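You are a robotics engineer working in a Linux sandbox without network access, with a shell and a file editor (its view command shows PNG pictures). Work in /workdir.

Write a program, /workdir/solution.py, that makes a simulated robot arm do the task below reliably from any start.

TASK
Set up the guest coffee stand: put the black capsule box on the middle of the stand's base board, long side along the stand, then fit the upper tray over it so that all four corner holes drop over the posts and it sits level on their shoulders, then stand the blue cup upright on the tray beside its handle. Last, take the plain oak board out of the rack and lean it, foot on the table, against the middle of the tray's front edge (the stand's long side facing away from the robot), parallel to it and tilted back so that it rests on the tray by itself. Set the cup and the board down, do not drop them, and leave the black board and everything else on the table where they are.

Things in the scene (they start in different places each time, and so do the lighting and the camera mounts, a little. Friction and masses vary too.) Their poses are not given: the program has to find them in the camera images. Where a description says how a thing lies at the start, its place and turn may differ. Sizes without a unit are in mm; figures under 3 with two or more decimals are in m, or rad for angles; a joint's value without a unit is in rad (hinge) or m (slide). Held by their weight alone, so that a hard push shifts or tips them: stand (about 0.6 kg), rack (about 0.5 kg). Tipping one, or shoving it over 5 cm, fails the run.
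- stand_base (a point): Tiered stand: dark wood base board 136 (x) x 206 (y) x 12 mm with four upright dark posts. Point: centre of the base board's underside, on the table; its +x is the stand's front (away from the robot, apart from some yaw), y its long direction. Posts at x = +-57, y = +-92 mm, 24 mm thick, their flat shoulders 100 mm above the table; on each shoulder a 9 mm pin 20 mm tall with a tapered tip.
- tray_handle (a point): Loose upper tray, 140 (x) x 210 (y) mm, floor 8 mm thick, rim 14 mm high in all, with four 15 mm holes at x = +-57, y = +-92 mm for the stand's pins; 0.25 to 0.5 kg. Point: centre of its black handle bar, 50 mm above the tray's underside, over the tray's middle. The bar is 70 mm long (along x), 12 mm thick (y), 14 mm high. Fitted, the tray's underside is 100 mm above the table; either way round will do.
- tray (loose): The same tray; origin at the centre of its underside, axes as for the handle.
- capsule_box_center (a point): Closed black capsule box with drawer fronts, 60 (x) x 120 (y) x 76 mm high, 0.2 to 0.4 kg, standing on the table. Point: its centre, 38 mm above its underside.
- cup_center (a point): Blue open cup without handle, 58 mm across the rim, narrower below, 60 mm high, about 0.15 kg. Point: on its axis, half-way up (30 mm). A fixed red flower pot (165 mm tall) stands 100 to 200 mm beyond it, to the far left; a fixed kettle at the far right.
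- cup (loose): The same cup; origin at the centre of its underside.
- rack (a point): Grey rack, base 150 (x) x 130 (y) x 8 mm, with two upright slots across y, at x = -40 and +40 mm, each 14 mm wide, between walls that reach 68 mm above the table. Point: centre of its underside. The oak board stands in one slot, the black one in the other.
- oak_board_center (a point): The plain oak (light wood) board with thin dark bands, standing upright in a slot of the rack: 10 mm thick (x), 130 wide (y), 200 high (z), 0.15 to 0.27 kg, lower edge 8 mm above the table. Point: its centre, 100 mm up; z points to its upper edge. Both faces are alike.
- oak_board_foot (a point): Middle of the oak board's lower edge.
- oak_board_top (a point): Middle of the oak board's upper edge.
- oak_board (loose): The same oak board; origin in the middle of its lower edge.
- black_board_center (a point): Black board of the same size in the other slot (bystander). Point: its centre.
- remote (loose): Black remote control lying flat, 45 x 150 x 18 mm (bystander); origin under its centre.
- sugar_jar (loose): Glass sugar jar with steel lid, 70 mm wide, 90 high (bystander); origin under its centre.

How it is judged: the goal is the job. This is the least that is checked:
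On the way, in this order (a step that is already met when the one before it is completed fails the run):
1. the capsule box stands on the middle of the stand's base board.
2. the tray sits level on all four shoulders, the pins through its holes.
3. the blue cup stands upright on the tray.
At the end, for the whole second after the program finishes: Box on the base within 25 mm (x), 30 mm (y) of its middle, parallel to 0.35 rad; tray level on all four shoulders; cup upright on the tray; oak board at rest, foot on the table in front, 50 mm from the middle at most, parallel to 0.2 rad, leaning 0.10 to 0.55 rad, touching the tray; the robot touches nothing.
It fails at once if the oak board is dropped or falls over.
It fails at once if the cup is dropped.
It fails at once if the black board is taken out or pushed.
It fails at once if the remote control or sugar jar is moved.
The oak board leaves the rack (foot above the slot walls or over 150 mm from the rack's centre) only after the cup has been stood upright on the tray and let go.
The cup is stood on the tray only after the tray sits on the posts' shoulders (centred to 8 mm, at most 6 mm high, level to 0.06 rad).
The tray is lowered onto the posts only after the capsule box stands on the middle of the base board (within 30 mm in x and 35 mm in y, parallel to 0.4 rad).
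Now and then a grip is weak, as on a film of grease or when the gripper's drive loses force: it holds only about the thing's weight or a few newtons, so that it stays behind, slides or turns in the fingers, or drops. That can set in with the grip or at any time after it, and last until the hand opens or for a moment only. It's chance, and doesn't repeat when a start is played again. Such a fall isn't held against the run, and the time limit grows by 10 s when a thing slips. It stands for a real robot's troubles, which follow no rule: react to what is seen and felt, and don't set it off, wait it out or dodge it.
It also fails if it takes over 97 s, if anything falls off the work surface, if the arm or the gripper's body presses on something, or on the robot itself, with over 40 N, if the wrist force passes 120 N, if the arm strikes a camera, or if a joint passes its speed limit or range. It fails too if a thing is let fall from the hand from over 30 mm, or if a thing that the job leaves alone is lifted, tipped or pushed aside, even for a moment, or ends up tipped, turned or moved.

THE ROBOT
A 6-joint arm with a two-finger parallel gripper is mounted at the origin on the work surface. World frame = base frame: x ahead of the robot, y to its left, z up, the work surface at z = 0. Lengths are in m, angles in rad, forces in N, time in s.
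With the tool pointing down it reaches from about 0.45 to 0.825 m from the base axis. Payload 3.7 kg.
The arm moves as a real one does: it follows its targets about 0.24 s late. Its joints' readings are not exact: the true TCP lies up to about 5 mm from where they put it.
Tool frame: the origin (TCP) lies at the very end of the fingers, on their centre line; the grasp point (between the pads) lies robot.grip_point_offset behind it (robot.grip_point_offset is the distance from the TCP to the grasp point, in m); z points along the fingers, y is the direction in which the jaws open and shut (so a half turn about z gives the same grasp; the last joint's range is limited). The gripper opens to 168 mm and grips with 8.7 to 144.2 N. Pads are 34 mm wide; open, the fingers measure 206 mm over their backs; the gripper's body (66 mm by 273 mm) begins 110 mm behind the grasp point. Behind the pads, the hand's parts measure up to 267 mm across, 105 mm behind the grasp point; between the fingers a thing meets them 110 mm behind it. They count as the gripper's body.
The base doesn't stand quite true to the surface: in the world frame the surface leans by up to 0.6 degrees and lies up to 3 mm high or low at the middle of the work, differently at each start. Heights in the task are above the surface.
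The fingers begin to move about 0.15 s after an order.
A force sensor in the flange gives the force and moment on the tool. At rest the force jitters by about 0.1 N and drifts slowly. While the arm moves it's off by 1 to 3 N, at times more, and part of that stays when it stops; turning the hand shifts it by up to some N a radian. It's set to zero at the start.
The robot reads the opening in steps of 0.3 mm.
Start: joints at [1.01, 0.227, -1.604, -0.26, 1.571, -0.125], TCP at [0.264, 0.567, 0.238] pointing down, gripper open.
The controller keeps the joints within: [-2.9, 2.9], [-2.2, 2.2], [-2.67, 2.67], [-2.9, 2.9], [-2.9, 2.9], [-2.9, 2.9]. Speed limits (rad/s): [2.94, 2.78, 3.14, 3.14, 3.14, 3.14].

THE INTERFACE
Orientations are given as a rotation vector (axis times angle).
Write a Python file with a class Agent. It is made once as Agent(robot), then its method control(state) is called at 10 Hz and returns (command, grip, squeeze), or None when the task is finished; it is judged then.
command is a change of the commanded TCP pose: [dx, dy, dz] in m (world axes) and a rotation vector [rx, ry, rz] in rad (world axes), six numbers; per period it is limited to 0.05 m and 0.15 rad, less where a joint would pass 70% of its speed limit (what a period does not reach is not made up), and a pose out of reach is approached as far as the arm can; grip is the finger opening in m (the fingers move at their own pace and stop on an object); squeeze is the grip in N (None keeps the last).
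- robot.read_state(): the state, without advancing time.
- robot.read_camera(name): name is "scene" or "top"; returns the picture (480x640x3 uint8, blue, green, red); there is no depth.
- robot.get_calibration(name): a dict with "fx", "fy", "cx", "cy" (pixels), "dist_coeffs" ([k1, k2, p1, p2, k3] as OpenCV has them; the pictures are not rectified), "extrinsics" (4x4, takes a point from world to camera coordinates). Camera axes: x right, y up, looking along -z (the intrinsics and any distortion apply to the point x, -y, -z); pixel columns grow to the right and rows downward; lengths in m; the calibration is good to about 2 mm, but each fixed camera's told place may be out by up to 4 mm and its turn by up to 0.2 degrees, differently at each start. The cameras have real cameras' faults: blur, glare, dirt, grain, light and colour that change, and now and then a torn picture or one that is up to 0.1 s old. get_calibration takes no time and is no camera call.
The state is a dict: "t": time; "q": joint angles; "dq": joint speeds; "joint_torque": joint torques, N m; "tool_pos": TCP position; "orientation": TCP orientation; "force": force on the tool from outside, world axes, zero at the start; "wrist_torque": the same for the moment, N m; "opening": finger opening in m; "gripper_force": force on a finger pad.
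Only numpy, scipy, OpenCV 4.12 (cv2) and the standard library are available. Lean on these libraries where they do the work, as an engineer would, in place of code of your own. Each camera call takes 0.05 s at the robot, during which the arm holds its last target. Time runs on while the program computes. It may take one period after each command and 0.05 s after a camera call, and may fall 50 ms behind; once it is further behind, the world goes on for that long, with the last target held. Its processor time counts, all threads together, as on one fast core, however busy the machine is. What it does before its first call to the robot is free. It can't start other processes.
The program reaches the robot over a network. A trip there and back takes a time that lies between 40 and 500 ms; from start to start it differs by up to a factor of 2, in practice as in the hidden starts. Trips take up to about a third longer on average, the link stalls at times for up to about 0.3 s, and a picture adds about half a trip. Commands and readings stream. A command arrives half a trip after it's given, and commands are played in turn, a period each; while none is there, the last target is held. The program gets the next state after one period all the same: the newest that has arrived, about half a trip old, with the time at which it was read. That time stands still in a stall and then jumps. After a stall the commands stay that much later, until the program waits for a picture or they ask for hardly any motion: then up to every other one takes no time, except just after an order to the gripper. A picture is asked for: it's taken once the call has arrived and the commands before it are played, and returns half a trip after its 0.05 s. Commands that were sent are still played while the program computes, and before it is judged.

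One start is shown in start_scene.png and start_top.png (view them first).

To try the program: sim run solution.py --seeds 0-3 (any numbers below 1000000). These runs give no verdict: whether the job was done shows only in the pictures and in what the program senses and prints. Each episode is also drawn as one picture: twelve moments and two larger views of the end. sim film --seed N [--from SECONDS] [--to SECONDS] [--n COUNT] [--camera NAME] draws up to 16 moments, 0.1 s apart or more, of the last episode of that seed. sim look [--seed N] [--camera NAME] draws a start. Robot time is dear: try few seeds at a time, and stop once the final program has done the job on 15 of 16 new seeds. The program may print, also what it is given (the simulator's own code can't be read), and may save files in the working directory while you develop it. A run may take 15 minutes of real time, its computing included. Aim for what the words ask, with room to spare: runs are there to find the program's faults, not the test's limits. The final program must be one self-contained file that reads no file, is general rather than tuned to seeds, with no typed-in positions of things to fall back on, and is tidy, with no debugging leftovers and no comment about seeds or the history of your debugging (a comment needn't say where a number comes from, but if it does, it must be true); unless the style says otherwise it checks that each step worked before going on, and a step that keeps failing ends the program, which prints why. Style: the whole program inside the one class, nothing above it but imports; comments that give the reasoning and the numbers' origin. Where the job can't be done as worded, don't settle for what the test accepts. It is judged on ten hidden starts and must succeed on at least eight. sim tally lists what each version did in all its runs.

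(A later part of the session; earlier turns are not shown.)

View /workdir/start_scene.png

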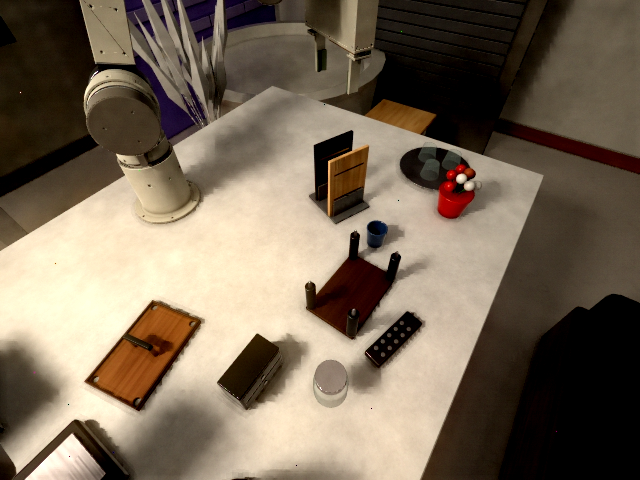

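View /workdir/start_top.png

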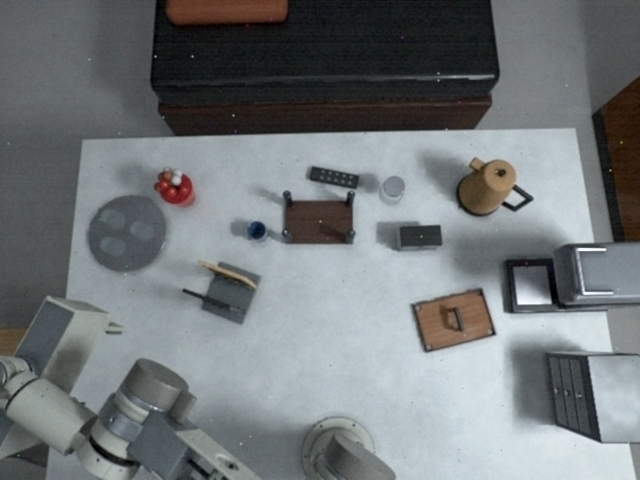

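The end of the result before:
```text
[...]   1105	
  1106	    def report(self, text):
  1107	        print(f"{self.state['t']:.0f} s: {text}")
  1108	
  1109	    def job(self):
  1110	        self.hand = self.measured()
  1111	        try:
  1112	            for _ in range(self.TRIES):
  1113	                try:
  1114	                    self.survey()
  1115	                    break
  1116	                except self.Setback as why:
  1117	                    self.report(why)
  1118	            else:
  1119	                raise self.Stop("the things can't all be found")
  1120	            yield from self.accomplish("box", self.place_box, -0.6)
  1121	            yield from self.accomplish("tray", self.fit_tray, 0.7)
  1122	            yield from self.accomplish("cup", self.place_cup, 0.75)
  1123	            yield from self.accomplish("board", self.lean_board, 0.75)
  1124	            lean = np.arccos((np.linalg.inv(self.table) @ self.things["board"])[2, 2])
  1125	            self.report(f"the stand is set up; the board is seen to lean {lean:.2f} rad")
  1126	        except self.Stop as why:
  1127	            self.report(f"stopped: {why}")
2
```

```bash
cd /workdir; grep -o '^    def [a-z_]*' solution.py | sort | uniq -d; sed -n 218,560p solution.py
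```

```bash
cd /workdir; sed -n 560,892p solution.py
```

```text
        def edge_map(point_pair, normal, turn):
            # Of a side's lower and upper edge, one is on the outline: the table is beyond it.
            total = 0
            for k in range(len(self.CAMERAS)):
                slopes = [shifted(gx, turn @ p[:2]) * normal[0] + shifted(gy, turn @ p[:2]) * normal[1]
                          for p in point_pair for gx, gy in [self.layer(p[2] + lift)["slopes"][k]]]
                if name == "jar":  # its steel lid is now lighter, now darker than the table
                    slopes = [3 * np.abs(slope) for slope in slopes]
                total = total + np.clip(np.maximum(*slopes), 0, 0.08)
            return total / 0.16

        samples = []
        for part in shape.parts[:shape.edged]:
            low, high = np.split(part.points, 2)
            if part.round:
                samples += [((a, b), a[:2] - low.mean(0)[:2]) for a, b in zip(low, high)]
                continue
            for k in range(4):
                side = low[k] - low[k - 1]
                steps = min(int(np.linalg.norm(side) / 0.025), 3)
                samples += [((low[k] - side * f, high[k] - side * f), np.array([side[1], -side[0]]))
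                            for f in (np.arange(steps) + 0.5) / max(steps, 1)]
        yaws = np.arange(-np.pi / 2, shape.period - np.pi / 2, np.pi / 24) if shape.period else [0.0]
        scores = np.zeros((len(yaws), i1 - i0, j1 - j0), np.float32)
        for score, yaw in zip(scores, yaws):
            turn = self.pose((0, 0, 0), yaw)[:2, :2]
            for pair, normal in samples:
                score += edge_map(pair, np.float32(turn @ normal / np.linalg.norm(normal)), turn)
            score /= len(samples)
            for cue, weight, points in shape.marks:
                score += weight / len(points) * sum(shifted(self.layer(p[2] + lift)[cue], turn @ p[:2])
                                                    for p in np.array(points) / 1000)
        best = np.where(allowed[i0:i1, j0:j1], scores.max(0), 0)
        found = []
        for _ in range(count):
            i, j = np.unravel_index(best.argmax(), best.shape)
            found.append((best[i, j], self.GRID_X[i0 + i], self.GRID_Y[j0 + j], yaws[scores[:, i, j].argmax()]))
            best[max(i - 6, 0):i + 7, max(j - 6, 0):j + 7] = 0
        return found

    def hulls(self, camera, parts, pose):
        """Each part's outline in a picture: its corners in pixels and in the thing's frame."""
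        result = []
        for part in parts:
            pixels = self.project(camera, self.apply(pose, part.points))
            order = cv2.convexHull(pixels.astype(np.float32), returnPoints=False)[:, 0]
            result.append((pixels[order], part.points[order]))
        return result

    def edges(self, camera, name, pose, reach, others):
        """Match a thing's outline to the picture, looking `reach` pixels to either side.

        `others` are outlines of things before or behind it, where no table would be seen.
        """
        shape = self.shapes[name]
        hulls = self.hulls(camera, shape.parts, pose)
        points, normals = (np.vstack(a) for a in zip(*(self.along(*hull) for hull in hulls)))
        return self.match(camera, pose, points, normals, shape.mix, reach, hulls + others, name == "jar")

    def lining(self, camera, pose, reach, others):
        """Match the inner edge of the tray's dark rim, which shows even before the dark stand."""
        eye = self.apply(np.linalg.inv(self.views[camera] @ pose), (0, 0, 0))
        points, normals = [], []
        for axis, half in enumerate((0.066, 0.101)):  # the rim measures 4 mm in the pictures
            for sign in (-1, 1):
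                # The floor is cut off by the rim's top on a near side, by its foot on a far side.
                height = 0.014 if sign * eye[axis] > half else 0.008
                run = np.arange(-1, 1.01, 0.1) * (0.078, 0.043)[axis]  # short of the holes
                side = np.c_[np.roll(np.c_[np.full_like(run, sign * half), run], axis, 1), np.full_like(run, height)]
                first, last, middle = self.project(camera, self.apply(pose, [side[0], side[-1], (0, 0, height)]))
                normal = (last - first)[::-1] * (1, -1) / np.linalg.norm(last - first)
                points.append(side)
                normals += [normal * np.sign(normal @ (middle - first))] * len(side)
        return self.match(camera, pose, np.vstack(points), np.array(normals), np.float32((0, 0.3, 0.7)), reach, others)

    @staticmethod
    def along(corners, corners_3d):
        """Points of a thing, every two pixels round an outline, and the outline's normals."""
        sides = np.roll(corners, -1, 0) - corners
        lengths = np.linalg.norm(sides, axis=1) + 1e-9
        ends = np.cumsum(lengths)
        run = np.arange(1.0, ends[-1], 2.0)
        k = np.searchsorted(ends, run)
        share = (1 - (ends[k] - run) / lengths[k])[:, None]
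        return (corners_3d[k] * (1 - share) + np.roll(corners_3d, -1, 0)[k] * share,
                sides[k, ::-1] * (1, -1) / lengths[k, None])

    def match(self, camera, pose, points, normals, mix, reach, hidden, either_way=False):
        """Find, along each point's normal, the step from dark to light."""
        pixels = self.project(camera, self.apply(pose, points))
        picture = self.pictures[camera]
        covered = np.ones(picture.shape[:2], np.uint8)
        covered[4:-4, 4:-4] = 0
        for corners, _ in hidden:
            cv2.fillConvexPoly(covered, np.int32(corners * 16), 1, shift=4)
        probe = np.clip(np.round(pixels + 2.5 * normals), 0, np.array(covered.shape[::-1]) - 1).astype(int)
        free = covered[probe[:, 1], probe[:, 0]] == 0
        points, normals, pixels = points[free], normals[free], pixels[free]
        if not len(points):
            return Record(points=points, normals=normals, pixels=pixels, weights=np.zeros(0), camera=camera)
        offsets = np.arange(-reach - 1.5, reach + 1.6, 0.5)
        lines = pixels[:, None] + normals[:, None] * offsets[:, None]
        tangents = normals[:, None, ::-1] * (1, -1)
        light = sum(cv2.remap(picture, np.float32(lines + t * tangents), None, cv2.INTER_LINEAR)
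                    for t in (-1, 0, 1)) @ mix / 3
        # The root favours the step from a dark thing to its shadow over the shadow's own edge.
        light = np.sqrt(light)
        slope = light[:, 4:] - light[:, :-4]
        if either_way:
            slope = 2 * np.abs(slope)
        k = slope[:, 1:-1].argmax(1) + 1
        before, peak, after = (slope[np.arange(len(k)), k + d] for d in (-1, 0, 1))
        shift = np.clip(0.5 * (after - before) / np.maximum(2 * peak - before - after, 1e-6), -1, 1)
        weights = np.clip((peak - 0.03) / 0.12, 0, 1) * (peak >= np.maximum(before, after))
        pixels = pixels + normals * (offsets[k + 2] + 0.5 * shift)[:, None]
        return Record(points=points, normals=normals, pixels=pixels, weights=weights, camera=camera)

    def misfit(self, match, pose, view=None, swell=None):
        """How far, in pixels, the matched edges lie outside the thing's outline."""
        gap = match.pixels - self.project(match.camera, self.apply(pose, match.points), view)
        return (gap * match.normals).sum(1) - (self.swell[match.camera] if swell is None else swell)

    def outlines(self, camera, but=None):
        return [hull for name, pose in self.things.items() if name not in (but, "jar")
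                for hull in self.hulls(camera, self.shapes[name].parts, pose)]

    def fit(self, name, pose, spread, reaches=(4, 2), cameras=CAMERAS):
        """Refine a pose, free to move by about `spread` (shift and turn, in its own frame).

        Returns the pose and the share of the outline that was found within a pixel.
        """
        hand = {camera: self.hand_outlines(camera) for camera in cameras}
        others = {camera: self.outlines(camera, name) + hand[camera] for camera in cameras}
        axes = np.eye(6)[np.nonzero(spread)] * spread
        change = np.zeros(len(axes))
        for reach in reaches:
            now = pose @ self.nudge(change @ axes)
            matches = [self.edges(camera, name, now, reach, others[camera]) for camera in cameras]
            if name == "tray" and pose[2, 3] > 0.05:
                matches.append(self.lining("scene", now, reach, hand["scene"]))
            weights = np.concatenate([match.weights for match in matches])

            def gaps(v):
                moved = pose @ self.nudge(v @ axes)
                return np.concatenate([self.misfit(match, moved) for match in matches])

            # Over a few pixels the outline moves linearly with the pose.
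            start, gap = change, gaps(change)
            slopes = np.stack([(gaps(start + 0.01 * e) - gap) / 0.01 for e in np.eye(len(axes))], 1)
            for _ in range(6):
                rest = gap + slopes @ (change - start)
                w = weights / (1 + (rest / (0.3 * reach)) ** 2) ** 2
                change = np.linalg.solve(slopes.T * w @ slopes + np.eye(len(axes)),
                                         slopes.T * w @ (slopes @ start - gap))
        found = (weights * (np.abs(rest) < 1)).sum() / max(len(weights), 20)
        return pose @ self.nudge(change @ axes), found

    def area(self, centre, inner, outer):
        distance = np.hypot(self.GRID_X[:, None] - centre[0], self.GRID_Y - centre[1])
        return (distance >= inner) & (distance <= outer)

    def radius(self, name):
        """Half the narrowest width of a thing's footprint."""
        return np.ptp(self.shapes[name].parts[0].points[:, :2], axis=0).min() / 2

    def find(self, name, allowed, lift=0.0):
        """Search a thing within a mask; returns its pose, how well it matches and its score."""
        allowed = allowed.copy()
        for other, pose in self.things.items():
            if other != name and lift == 0:
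                allowed &= ~self.area(pose[:2, 3], 0, self.radius(name) + self.radius(other) - 0.01)
        results = []
        for score, x, y, yaw in self.search(name, allowed, lift, 5) if allowed.any() else ():
            pose, found = self.fit(name, self.table @ self.pose((x, y, lift), yaw),
                                   (0.01, 0.01, 0, 0, 0, 0.1 * bool(self.shapes[name].period)))
            results.append(Record(pose=pose, found=found, score=score + 1.5 * found))
        return max(results, key=lambda result: result.score, default=Record(pose=None, found=0, score=0))

    def cue(self, cue, pose, points):
        """The mean of a colour cue at some points (mm) of a thing."""
        points = self.apply(np.linalg.inv(self.table) @ pose, np.array(points) / 1000)
        cells = np.round((points[:, :2] - (self.GRID_X[0], self.GRID_Y[0])) / self.CELL).astype(int)
        return np.mean([self.layer(round(z, 2))[cue][i, j] for (i, j), z in zip(cells, points[:, 2])])

    def scan(self, name, poses, frame, reach_x, reach_y):
        """The best of some poses, each shifted along a frame's x and y, whatever is behind the thing.

        The score, up to 2, adds the share of the outline with any change of colour across it
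        to the share of the inside that has the thing's own tint in the top camera.
        """
        low, high = {"box": (-0.2, 0.06), "cup": (-1, -0.06), "board": (0.05, 1)}[name]
        roots = {camera: np.sqrt(picture) for camera, picture in self.pictures.items()}
        xs, ys = (np.linspace(-r, r, 2 * round(r / 0.004) + 1) for r in (reach_x, reach_y))
        shifts = np.array([(x, y, 0) for x in xs for y in ys]) @ frame[:3, :3].T

        def sample(image, pixels):
            return cv2.remap(image, np.float32(pixels), None, cv2.INTER_LINEAR)

        best = Record(pose=None, score=0)
        for pose in poses:
            scores = 0
            for camera in self.CAMERAS:
                points, normals = self.along(*self.hulls(camera, self.shapes[name].parts, pose)[0])
                pixels = self.project(camera, self.apply(pose, points) + shifts[:, None])
                step = sample(roots[camera], pixels + normals) - sample(roots[camera], pixels - normals)
                scores += np.clip(np.linalg.norm(step, axis=2) / 0.2, 0, 1).mean(1) / 2
                if camera == "top":
                    inside = 0.7 * pixels + 0.3 * pixels.mean(1, keepdims=True)
                    b, g, r = cv2.split(sample(self.pictures[camera], inside))
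                    tint = (r - b) / (r + b + 0.1)
                    scores += ((tint > low) & (tint < high) & ((g < 0.75) | (name != "box"))).mean(1)
            if scores.max() > best.score:
                best = Record(pose=self.pose(shifts[scores.argmax()]) @ pose, score=scores.max())
        return best

    def adjust(self, names):
        """Fit the table's plane, both cameras and the things together, so that the views agree."""
        told = [self.lenses[camera]["extrinsics"] for camera in self.CAMERAS]
        # Spreads are half the task's bounds: table 3 mm, 0.6 degrees; cameras 4 mm, 0.2 degrees.
        spread = np.r_[0.002, 0.005, 0.005, ([0.002] * 3 + [0.0017] * 3 + [0.5]) * 2, [0.02, 0.02, 0.2] * len(names)]
        middle = self.pose((0.6, 0, 0))
        places = [np.linalg.inv(self.table) @ self.things[name] for name in names]

        def unpack(v):
            v = v * spread
            table = middle @ self.nudge((0, 0, v[0], v[1], v[2], 0)) @ np.linalg.inv(middle)
            cameras = v[3:17].reshape(2, 7)
            views = {c: self.nudge(u[:6]) @ view for c, u, view in zip(self.CAMERAS, cameras, told)}
            poses = {name: table @ place @ self.pose((u[0], u[1], 0), u[2])
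                     for name, place, u in zip(names, places, v[17:].reshape(-1, 3))}
            return table, views, dict(zip(self.CAMERAS, cameras[:, 6])), poses

        def gaps(v):
            _, views, swell, poses = unpack(v)
            # An edge is good to about a pixel once the likeness of neighbouring errors is allowed for.
            return np.concatenate([v] + [np.arctan(1.5 * self.misfit(m, poses[name], views[m.camera], swell[m.camera]))
                                         * m.weights for name, m in matches])

        v = np.zeros(len(spread))
        for reach in (3, 2):
            matches = [(name, self.edges(c, name, self.things[name], reach, self.outlines(c, name)))
                       for name in names for c in self.CAMERAS]
            v = least_squares(gaps, v, max_nfev=5, ftol=1e-3).x
            self.table, self.views, self.swell, poses = unpack(v)
            self.things.update(poses)
        self.layers = {}

    def look(self, cameras=CAMERAS):
        """Take the median of three pictures per camera, which removes grain and a torn picture."""
        for camera in cameras:
            self.develop(camera, [self.robot.read_camera(camera) for _ in range(3)])

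    def survey(self):
        """Find everything, the most distinct things first, as each rules out its own place."""
        self.things = {}
        self.look()
        in_reach = self.area((0, 0), 0.38, 0.95) & (self.GRID_X[:, None] > 0.25)
        for names in (("stand", "tray", "pot", "kettle", "rack"), ("cup", "remote", "box", "jar")):
            for name in names:
                result = self.find(name, in_reach)
                # Right matches show over a third of their outline; obstacles are taken as they come.
                if result.found < 0.2 and name not in ("pot", "kettle", "jar"):
                    raise self.Setback(f"the {name} can't be made out")
                self.things[name] = result.pose
            self.adjust([name for name in self.things if name not in ("pot", "kettle", "jar")])
        rack = self.things["rack"]
        warmth = [self.cue("warm", rack, [(x, y, z) for y in (-45, 0, 45) for z in (150, 190)]) for x in (40, -40)]
        if warmth[0] < warmth[1]:
            rack = rack @ self.pose((0, 0, 0), np.pi)
        # From here on the oak board is a thing of its own.
        del self.things["rack"]
        self.things["emptied rack"] = rack
        self.things["board"] = self.in_slot()

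    def in_slot(self):
        """The oak board's pose in its slot, taken with its +x ahead: both faces are alike."""
        rack = self.things["emptied rack"]
        return rack @ self.pose((0.04, 0, 0.008), np.pi * (rack[0, 0] < 0))

    # ------------------------------------------------------------------ clearance

    def make_bulks(self):
        """The room each thing takes up, where that is more than the outline it is found by."""
        block, cone = self.block, self.cone
        bulks = {name: list(shape.parts) for name, shape in self.shapes.items()}
        bulks["stand"] += [cone(9, 9, 100, 120, x, y) for x in (-57, 57) for y in (-92, 92)]
        bulks["tray"] += [block(70, 12, 14, 57)]
        bulks["jar"] = [cone(74, 74, 0, 90)]
        bulks["pot"] += [cone(120, 120, 80, 165)]  # the flowers
        bulks["kettle"] += [cone(200, 200, 90, 160), cone(100, 100, 160, 190)]  # spout; lid
        return bulks

    @staticmethod
    def lattice(xs, ys, zs):
        """Points through a box, at most 17 mm apart; ranges in mm, points in m."""
        axes = [np.linspace(a, b, int((b - a) / 17) + 2) for a, b in (xs, ys, zs)]
        grid = np.stack(np.meshgrid(*axes, indexing="ij"), -1)
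        skin = np.ones(grid.shape[:3], bool)
        skin[1:-1, 1:-1, 1:-1] = False
        return grid[skin] / 1000

    def hand_boxes(self, opening):
        """The hand as boxes (mm) about the grasp point: two fingers, then the body."""
        half, tip = opening * 500, self.tip * 1000
        return [((-17, 17), (half, half + 19), (-tip, 105)), ((-17, 17), (-half - 19, -half), (-tip, 105)),
                ((-33, 33), (-137, 137), (105, 170))]

    def hand_points(self, opening):
        return np.vstack([self.lattice(*box) for box in self.hand_boxes(opening)])

    def hand_outlines(self, camera):
        parts = [Record(points=np.array([(x, y, z) for x in xs for y in ys for z in zs]) / 1000)
                 for xs, ys, zs in self.hand_boxes(self.state["opening"])] + [self.cone(140, 140, 170, 450)]
        return self.hulls(camera, parts, self.hand_pose(self.hand))

    def thing_points(self, name):
        points = self.shapes[name].parts[0].points * 1000
        return self.lattice(*zip(points.min(0), points.max(0)))

    def clearance(self, points, *but):
        """The least distance, up to 50 mm, from points to the known things; negative inside."""
        least = 0.05
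        for name, pose in self.things.items():
            if name in but:
                continue
            local = self.apply(np.linalg.inv(pose), points[np.abs(points - pose[:3, 3]).max(1) < 0.26])
            for part in self.bulks[name] if len(local) else ():
                low, high = part.points.min(0), part.points.max(0)
                offset = local - (low + high) / 2
                beyond = np.abs(offset) - (high - low) / 2
                if part.round:
                    radius = np.interp(local[:, 2], (low[2], high[2]), part.points[[0, 16], 0] - (low[0] + high[0]) / 2)
                    beyond = np.c_[np.hypot(offset[:, 0], offset[:, 1]) - radius, beyond[:, 2]]
                distance = np.linalg.norm(np.maximum(beyond, 0), axis=1) + np.minimum(beyond.max(1), 0)
                least = min(least, distance.min())
        return least

    # ------------------------------------------------------------------ motion
    # A hand position is [x, y, z, yaw, pitch] of the grasp point. In its frame z runs up
    # the fingers and the jaws shut along y, so the jaws always shut level.

    def hand_pose(self, hand):
        return self.pose(hand[:3], hand[3], hand[4])
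```

```text
        return self.pose(hand[:3], hand[3], hand[4])

    def hand_at(self, pose):
        """The hand position nearest to a pose, with the yaw counted from the arm's direction."""
        bearing = np.arctan2(pose[1, 3], pose[0, 3])
        yaw = bearing + (self.yaw_of(pose) - bearing + np.pi) % (2 * np.pi) - np.pi
        return np.r_[pose[:3, 3], yaw, np.arctan2(-pose[2, 0], pose[2, 2])]

    def tool_pose(self, hand):
        return self.hand_pose(hand) @ self.nudge((0, 0, -self.tip, np.pi, 0, 0))

    def measured(self):
        tool = self.nudge(np.r_[self.state["tool_pos"], self.state["orientation"]])
        return self.hand_at(tool @ np.linalg.inv(self.nudge((0, 0, -self.tip, np.pi, 0, 0))))

    def elbow(self, hand):
        """The elbow's angle for a hand position: 0 is stretched out, 2.67 is its limit.

        The link lengths were fitted to the arm's joint and TCP readings.
        """
        tool = self.tool_pose(hand)
        wrist = tool[:3, 3] - 0.3134 * tool[:3, 2]
        bearing = np.arctan2(wrist[1], wrist[0]) - np.arcsin(0.078 / max(np.hypot(*wrist[:2]), 0.078))
        side = np.array([-np.sin(bearing), np.cos(bearing), 0])
        link = np.cross(tool[:3, 2], side)
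        span = wrist - 0.2302 * link / np.linalg.norm(link) - 0.078 * side - (0, 0, 0.3096)
        return np.arccos(np.clip((span @ span - 0.3346 ** 2 - 0.3257 ** 2) / (2 * 0.3346 * 0.3257), -1, 1))

    def tick(self, hand=None):
        """One period: command a hand position, then check on what is carried."""
        command = np.zeros(6)
        if hand is not None:
            old, new = self.tool_pose(self.hand), self.tool_pose(hand)
            command = np.r_[new[:3, 3] - old[:3, 3], Rotation.from_matrix(new[:3, :3] @ old[:3, :3].T).as_rotvec()]
            self.hand = np.array(hand)
        yield command, self.grip, self.squeeze
        self.forces.append(self.state["force"])
        if not self.held:
            return
        name = self.held.name
        if self.state["opening"] < self.held.width - 0.008:
            self.held, self.grip, self.last_hold = None, self.opening, self.measured()
            raise self.Setback(f"the {name} slipped out of the fingers")
        # A sound grip reads within a few percent of the squeeze. With a weak one, a thing still
        # over its old place is best put back; further on, its goal is just as near.
        if self.held.lifting and self.state["gripper_force"] < 0.7 * self.squeeze:
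            raise self.Setback(f"the grip on the {name} is weak")

    def wait(self, seconds):
        for _ in range(round(seconds * 10)):
            yield from self.tick()

    @staticmethod
    def between(start, goal, shares):
        """Hand positions on the way; long ways curve round the base, to stay within reach."""
        shares = np.asarray(shares)[:, None]
        way = start + (goal - start) * shares
        (r0, a0), (r1, a1) = ((np.hypot(*p[:2]), np.arctan2(p[1], p[0])) for p in (start, goal))
        if abs(a1 - a0) > 0.15:
            r, a = r0 + (r1 - r0) * shares, a0 + (a1 - a0) * shares
            way[:, :2] = np.c_[r * np.cos(a), r * np.sin(a)]
        return way

    def way(self, goal, speed):
        """One hand position per period, on a half cosine, inside the controller's step limits."""
        distance = np.linalg.norm(goal[:3] - self.hand[:3])
        turn = np.linalg.norm(goal[3:] - self.hand[3:])
        if max(distance, turn) < 1e-5:
            return []
        shares = (1 - np.cos(np.linspace(0, np.pi, 9))) / 2
        bend = 8 * np.abs(np.diff([self.elbow(hand) for hand in self.between(self.hand, goal, shares)])).max()
        push = 1.0 if self.held else 1.6  # m/s^2: gentle on what is carried
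        # 1.2 rad/s for the hand and 1.7 rad/s for the elbow are 80% of what the controller allows.
        seconds = max(np.pi / 2 * distance / speed, np.pi * np.sqrt(distance / 2 / push),
                      np.pi / 2 * turn / 1.2, np.pi * np.sqrt(turn / 8), bend / 1.7)
        steps = int(np.ceil(seconds * 10))
        return self.between(self.hand, goal, (1 - np.cos(np.pi * np.arange(1, steps + 1) / steps)) / 2)

    def move(self, goal, speed=0.45):
        for hand in self.way(goal, speed):
            yield from self.tick(hand)

    def settle(self, limit=np.inf, rest=0.0):
        """Wait for the lagging arm; True if instead the upward force passed `rest` by `limit`."""
        for _ in range(3):
            still = 0
            while still < 8:
                before = self.state["t"]
                yield from self.tick()
                if (yield from self.touched(limit, rest)):
                    return True
                error = np.abs(self.hand - self.measured())
                if self.state["t"] > before and np.abs(self.state["dq"]).max() < 0.03:
                    if error[:3].max() < 0.002 and error.max() < 0.006:
                        return False
                    still += 1
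            # The controller doesn't make up for a part of the way that it left out.
            goal, self.hand = self.hand, self.measured()
            yield from self.move(goal, 0.1)
        raise self.Stop("the arm doesn't reach its target")

    def resting_force(self):
        """The sensor drifts as the hand turns, so each touch is measured from a fresh zero."""
        return np.median(self.forces, axis=0)[2]

    def halt(self):
        """Stop a descent: take back the way that the target has run ahead of the arm."""
        yield from self.tick(self.raised(self.hand, np.clip(self.measured()[2] - self.hand[2], 0, 0.045)))

    def touched(self, limit, rest):
        """True, and the descent is stopped, if something pushes the hand up."""
        if self.state["force"][2] - rest < limit:
            return False
        yield from self.halt()
        return True

    def lower(self, goal, speed):
        """Go down to a place that should be free; True if something was met on the way."""
        rest = self.resting_force()
        for hand in self.way(goal, speed):
            yield from self.tick(hand)
            if (yield from self.touched(self.BUMP, rest)):
                return True
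        return (yield from self.settle(self.BUMP, rest))

    def feel(self, stages):
        """Creep down through stages of (depth, speed, force limit); True at the first touch."""
        rest, top = self.resting_force(), self.hand[2]
        for depth, speed, limit in stages:
            while top - self.hand[2] < depth:
                yield from self.tick(self.raised(self.hand, -speed / 10))
                if (yield from self.touched(limit, rest)):
                    return True
        return (yield from self.settle(limit, rest))

    @staticmethod
    def raised(hand, rise):
        return hand + (0, 0, rise, 0, 0)

    def travel(self, goal, headroom):
        """Go to `headroom` or more above a goal: straight up, then across as low as is clear."""
        points = self.hand_points(max(self.grip, self.state["opening"]))
        if self.held:
            points = np.vstack([points, self.apply(self.held.pose, self.thing_points(self.held.name))])
        best = None
        for height in np.arange(goal[2] + headroom, 0.45, 0.02):
            start, end = self.raised(self.hand, max(height - self.hand[2], 0)), np.r_[goal[:2], height, goal[3:]]
            while self.elbow(end) < 0.6 and end[2] > goal[2]:  # far out, the arm can't stay high
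                end[2] -= 0.01
            way = self.between(start, end, np.linspace(0, 1, 20))
            room = self.clearance(np.vstack([self.apply(self.hand_pose(hand), points) for hand in way]))
            if not best or room > best[0]:
                best = room, start, end
            if room > 0.03:
                break
        room, start, end = best
        if room < 0.005:
            raise self.Stop("there is no clear way for the hand")
        yield from self.move(start)
        if self.held:
            self.held.lifting = False
        yield from self.move(end)

    def jaws(self, opening):
        """Open or shut the fingers and wait until they have arrived or stopped on something."""
        self.grip = opening
        readings = {}
        for k in range(30):
            if abs(self.state["opening"] - opening) < 0.002:
                return
            yield from self.tick()
            readings[self.state["t"]] = self.state["opening"]
            last = list(readings.values())[-2:]
            if k > 4 and len(last) == 2 and np.ptp(last) < 0.0005 and self.state["gripper_force"] > 0 and opening == 0:
                return

    # ------------------------------------------------------------------ picking and placing

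    def choose(self, name, options):
        """Pick the grasp with most room at both ends.

        An option is (grasp in the thing's frame, width, goal poses of the thing, cost in m of room).
        """
        best = None
        for grasp, width, goals, cost in sorted(options, key=lambda option: option[3]):
            opening = min(width + 0.028, self.WIDE)  # 14 mm a side covers the cameras' and the arm's errors
            points = self.hand_points(opening)

            def rate(pose):
                hand = self.hand_at(pose)
                twist = abs(hand[3] - np.arctan2(hand[1], hand[0]))
                inward = -pose[:2, 2] @ hand[:2] / np.hypot(*hand[:2])
                # The last joint (2.9) and the elbow keep inside their ranges, and the hand doesn't
                # lean far towards the base, which would bring the forearm down to the table.
                if twist > 2.3 or inward > 0.53 or not 0.6 < self.elbow(hand) < 2.62:
                    return -1
                swept = np.vstack([self.apply(self.hand_pose(self.raised(hand, rise)), points) for rise in (0, 0.04)])
                return min(self.clearance(swept, name), 0.02) - 0.0005 * twist

            if best and 0.02 - cost < best.value:
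                break
            start = self.things[name] @ grasp
            room = rate(start)
            if best and room - cost < best.value:
                continue
            for goal in goals:
                turn = abs(self.hand_at(goal @ grasp)[3] - self.hand_at(start)[3])
                value = min(room, rate(goal @ grasp)) - cost - 0.001 * turn
                if not best or value > best.value:
                    best = Record(value=value, grasp=grasp, width=width, opening=opening, goal=goal)
        if not best or best.value < -0.015:
            raise self.Stop(f"there is no room to take hold of the {name}")
        return best

    def pick(self, name, plan, squeeze):
        """Take hold of a thing, with a squeeze (N) of seven times its weight or more."""
        hand = self.hand_at(self.things[name] @ plan.grasp)
        self.grip = self.opening = plan.opening
        self.last_hold = hand
        yield from self.travel(hand, 0.05)
        yield from self.jaws(plan.opening)
        if (yield from self.lower(hand, 0.25)):
            raise self.Setback(f"the hand met something on its way down to the {name}")
        self.squeeze = squeeze
        yield from self.jaws(0.0)
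        width = self.state["opening"]
        if abs(width - plan.width) > 0.007:
            raise self.Setback(f"the fingers shut to {width * 1000:.0f} mm on the {name}")
        self.held = Record(name=name, width=width, taken=hand, lifting=True,
                           pose=np.linalg.inv(self.hand_pose(hand)) @ self.things.pop(name))

    def hand_for(self, pose):
        """The hand position that puts the carried thing in a pose."""
        return self.hand_at(pose @ np.linalg.inv(self.held.pose))

    def see_held(self, spread, cameras):
        """Measure the carried thing's pose in the hand. This takes in the arm's own error too."""
        self.look(cameras)
        hand = self.hand_pose(self.hand)
        pose, found = self.fit(self.held.name, hand @ self.held.pose, spread, (5, 3, 2), cameras)
        if found > 0.3:
            self.held.pose = np.linalg.inv(hand) @ pose

    def set_down(self, goal):
        """Lower the carried thing until it is felt to stand."""
        hand = self.hand_for(goal)
        self.squeeze = min(self.squeeze, self.YIELDING)
        # Heights are good to about 4 mm. The arm gives only 1 mm per 10 N and answers 0.5 s
        # late, so the last of the way is made at 6 mm/s.
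        stage = (0.018, 0.006, 2.5)
        if (yield from self.lower(self.raised(hand, 0.006), 0.18)):
            # It had slid down in the fingers, and the bump has pushed it some way back up.
            yield from self.move(self.raised(self.hand, 0.004))
            yield from self.settle()
            yield from self.wait(0.3)
            stage = (self.hand[2] - hand[2] + 0.012, 0.012, 2.5)
        if not (yield from self.feel([stage])):
            raise self.Setback(f"nothing was felt under the {self.held.name}")
        yield from self.wait(0.2)

    def release(self):
        held, self.held = self.held, None
        self.things[held.name] = self.hand_pose(self.hand) @ held.pose
        self.last_hold = self.hand
        yield from self.jaws(self.opening)

    # ------------------------------------------------------------------ the four steps

    def place_box(self):
        goals = [self.things["stand"] @ self.pose((0, 0, 0.012), yaw) for yaw in (0, np.pi)]
        # Across its width or, beside the kettle or the jar, along its length or with a tilted hand.
        # A deep grasp leaves a sliding box longer between the pads, so it is preferred.
        options = [(self.pose((0, 0, z), yaw + flip, pitch), width, goals, cost + 0.02 * abs(pitch) + 0.2 * (z - 0.045))
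                   for yaw, width, cost in ((np.pi / 2, 0.06, 0), (0, 0.12, 0.003))
                   for z in (0.045, 0.06) for pitch in (0, -0.3, 0.3) for flip in (0, np.pi)]
        plan = self.choose("box", options)
        yield from self.pick("box", plan, 30)
        yield from self.travel(self.hand_for(plan.goal), 0.05)
        yield from self.set_down(plan.goal)
        yield from self.release()

    def fit_tray(self):
        goals = [self.things["stand"] @ self.pose((0, 0, 0.1), yaw) for yaw in (0, np.pi)]
        plan = self.choose("tray", [(self.pose((0, 0, 0.047), yaw), 0.012, goals, 0) for yaw in (0, np.pi)])
        yield from self.pick("tray", plan, 45)
        yield from self.travel(self.hand_for(plan.goal), 0.05)
        # The holes leave 3 mm round the pins, less than the arm's error, so the tray is measured
        # just above them. After a miss, the places round about are tried.
        for dx, dy in ((0, 0), (0.003, -0.004), (-0.003, 0.004), (0.004, 0.003), (-0.004, -0.003)):
            yield from self.lower(self.raised(self.hand_for(plan.goal), 0.036), 0.15)
            self.see_held((0.005, 0.005, 0.002, 0.005, 0.02, 0.02), self.CAMERAS)
            seat = self.hand_for(plan.goal @ self.pose((dx, dy, 0)))
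            yield from self.lower(self.raised(seat, 0.025), 0.05)
            # Slowly over the tips, with force enough for their taper to guide; quickly down
            # the pins; slowly onto the shoulders.
            felt = yield from self.feel([(0.011, 0.007, 10), (0.02, 0.02, 10), (0.033, 0.005, 6)])
            if felt and self.hand[2] - seat[2] < 0.008:
                yield from self.wait(0.2)
                yield from self.release()
                return
        raise self.Setback("the tray doesn't go over the pins")

    def place_cup(self):
        # Half-way between the handle and either short rim, a little back from the board's side.
        tray = self.things["stand"] @ self.pose((0, 0, 0.108))
        options = [(self.pose((0, 0, z), yaw, pitch), 0.056,
                    [tray @ self.pose((-0.005, 0.053, 0), turn - yaw) for turn in (np.pi / 2, -np.pi / 2)],
                    0.02 * abs(pitch) + 0.2 * (z - 0.036))
                   for z in (0.036, 0.048) for pitch in (0, -0.3, 0.3) for yaw in np.arange(-12, 12) * np.pi / 12]
        plan = self.choose("cup", options)
        yield from self.pick("cup", plan, 20)
        yield from self.travel(self.hand_for(plan.goal), 0.04)
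        yield from self.set_down(plan.goal)
        yield from self.release()

    def leaning(self, lean, side, tilt):
        """The board, tilted about the foot edge from which it reaches the tray's rim at `lean`."""
        front = np.linalg.inv(self.things["stand"]) @ self.things["tray"][:, 3]
        foot = (front[0] + 0.07 + 0.114 * np.tan(lean), side, 0)
        return self.things["stand"] @ self.pose(foot, 0, -tilt) @ self.pose((0.005, 0, 0))

    def plan_lean(self):
        """The lean, the place along the tray and the room that this leaves before the foot.

        At 0.27 rad the foot needs a friction of only 0.23. A remote control close in front
        calls for less lean or a place a little aside, with like margins all round.
        """
        points = self.thing_points("board")
        choices = [(lean, side, self.clearance(self.apply(self.leaning(lean, side, lean), points),
                                               "stand", "tray", "box", "cup", "board"))
                   for lean in np.arange(0.27, 0.125, -0.01) for side in (0, -0.015, 0.015, -0.03, 0.03)]
        return max(choices, key=lambda c: min(c[2], 0.114 * (c[0] - 0.1), 0.012) + 0.005 * c[0] - 0.04 * abs(c[1]))
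```

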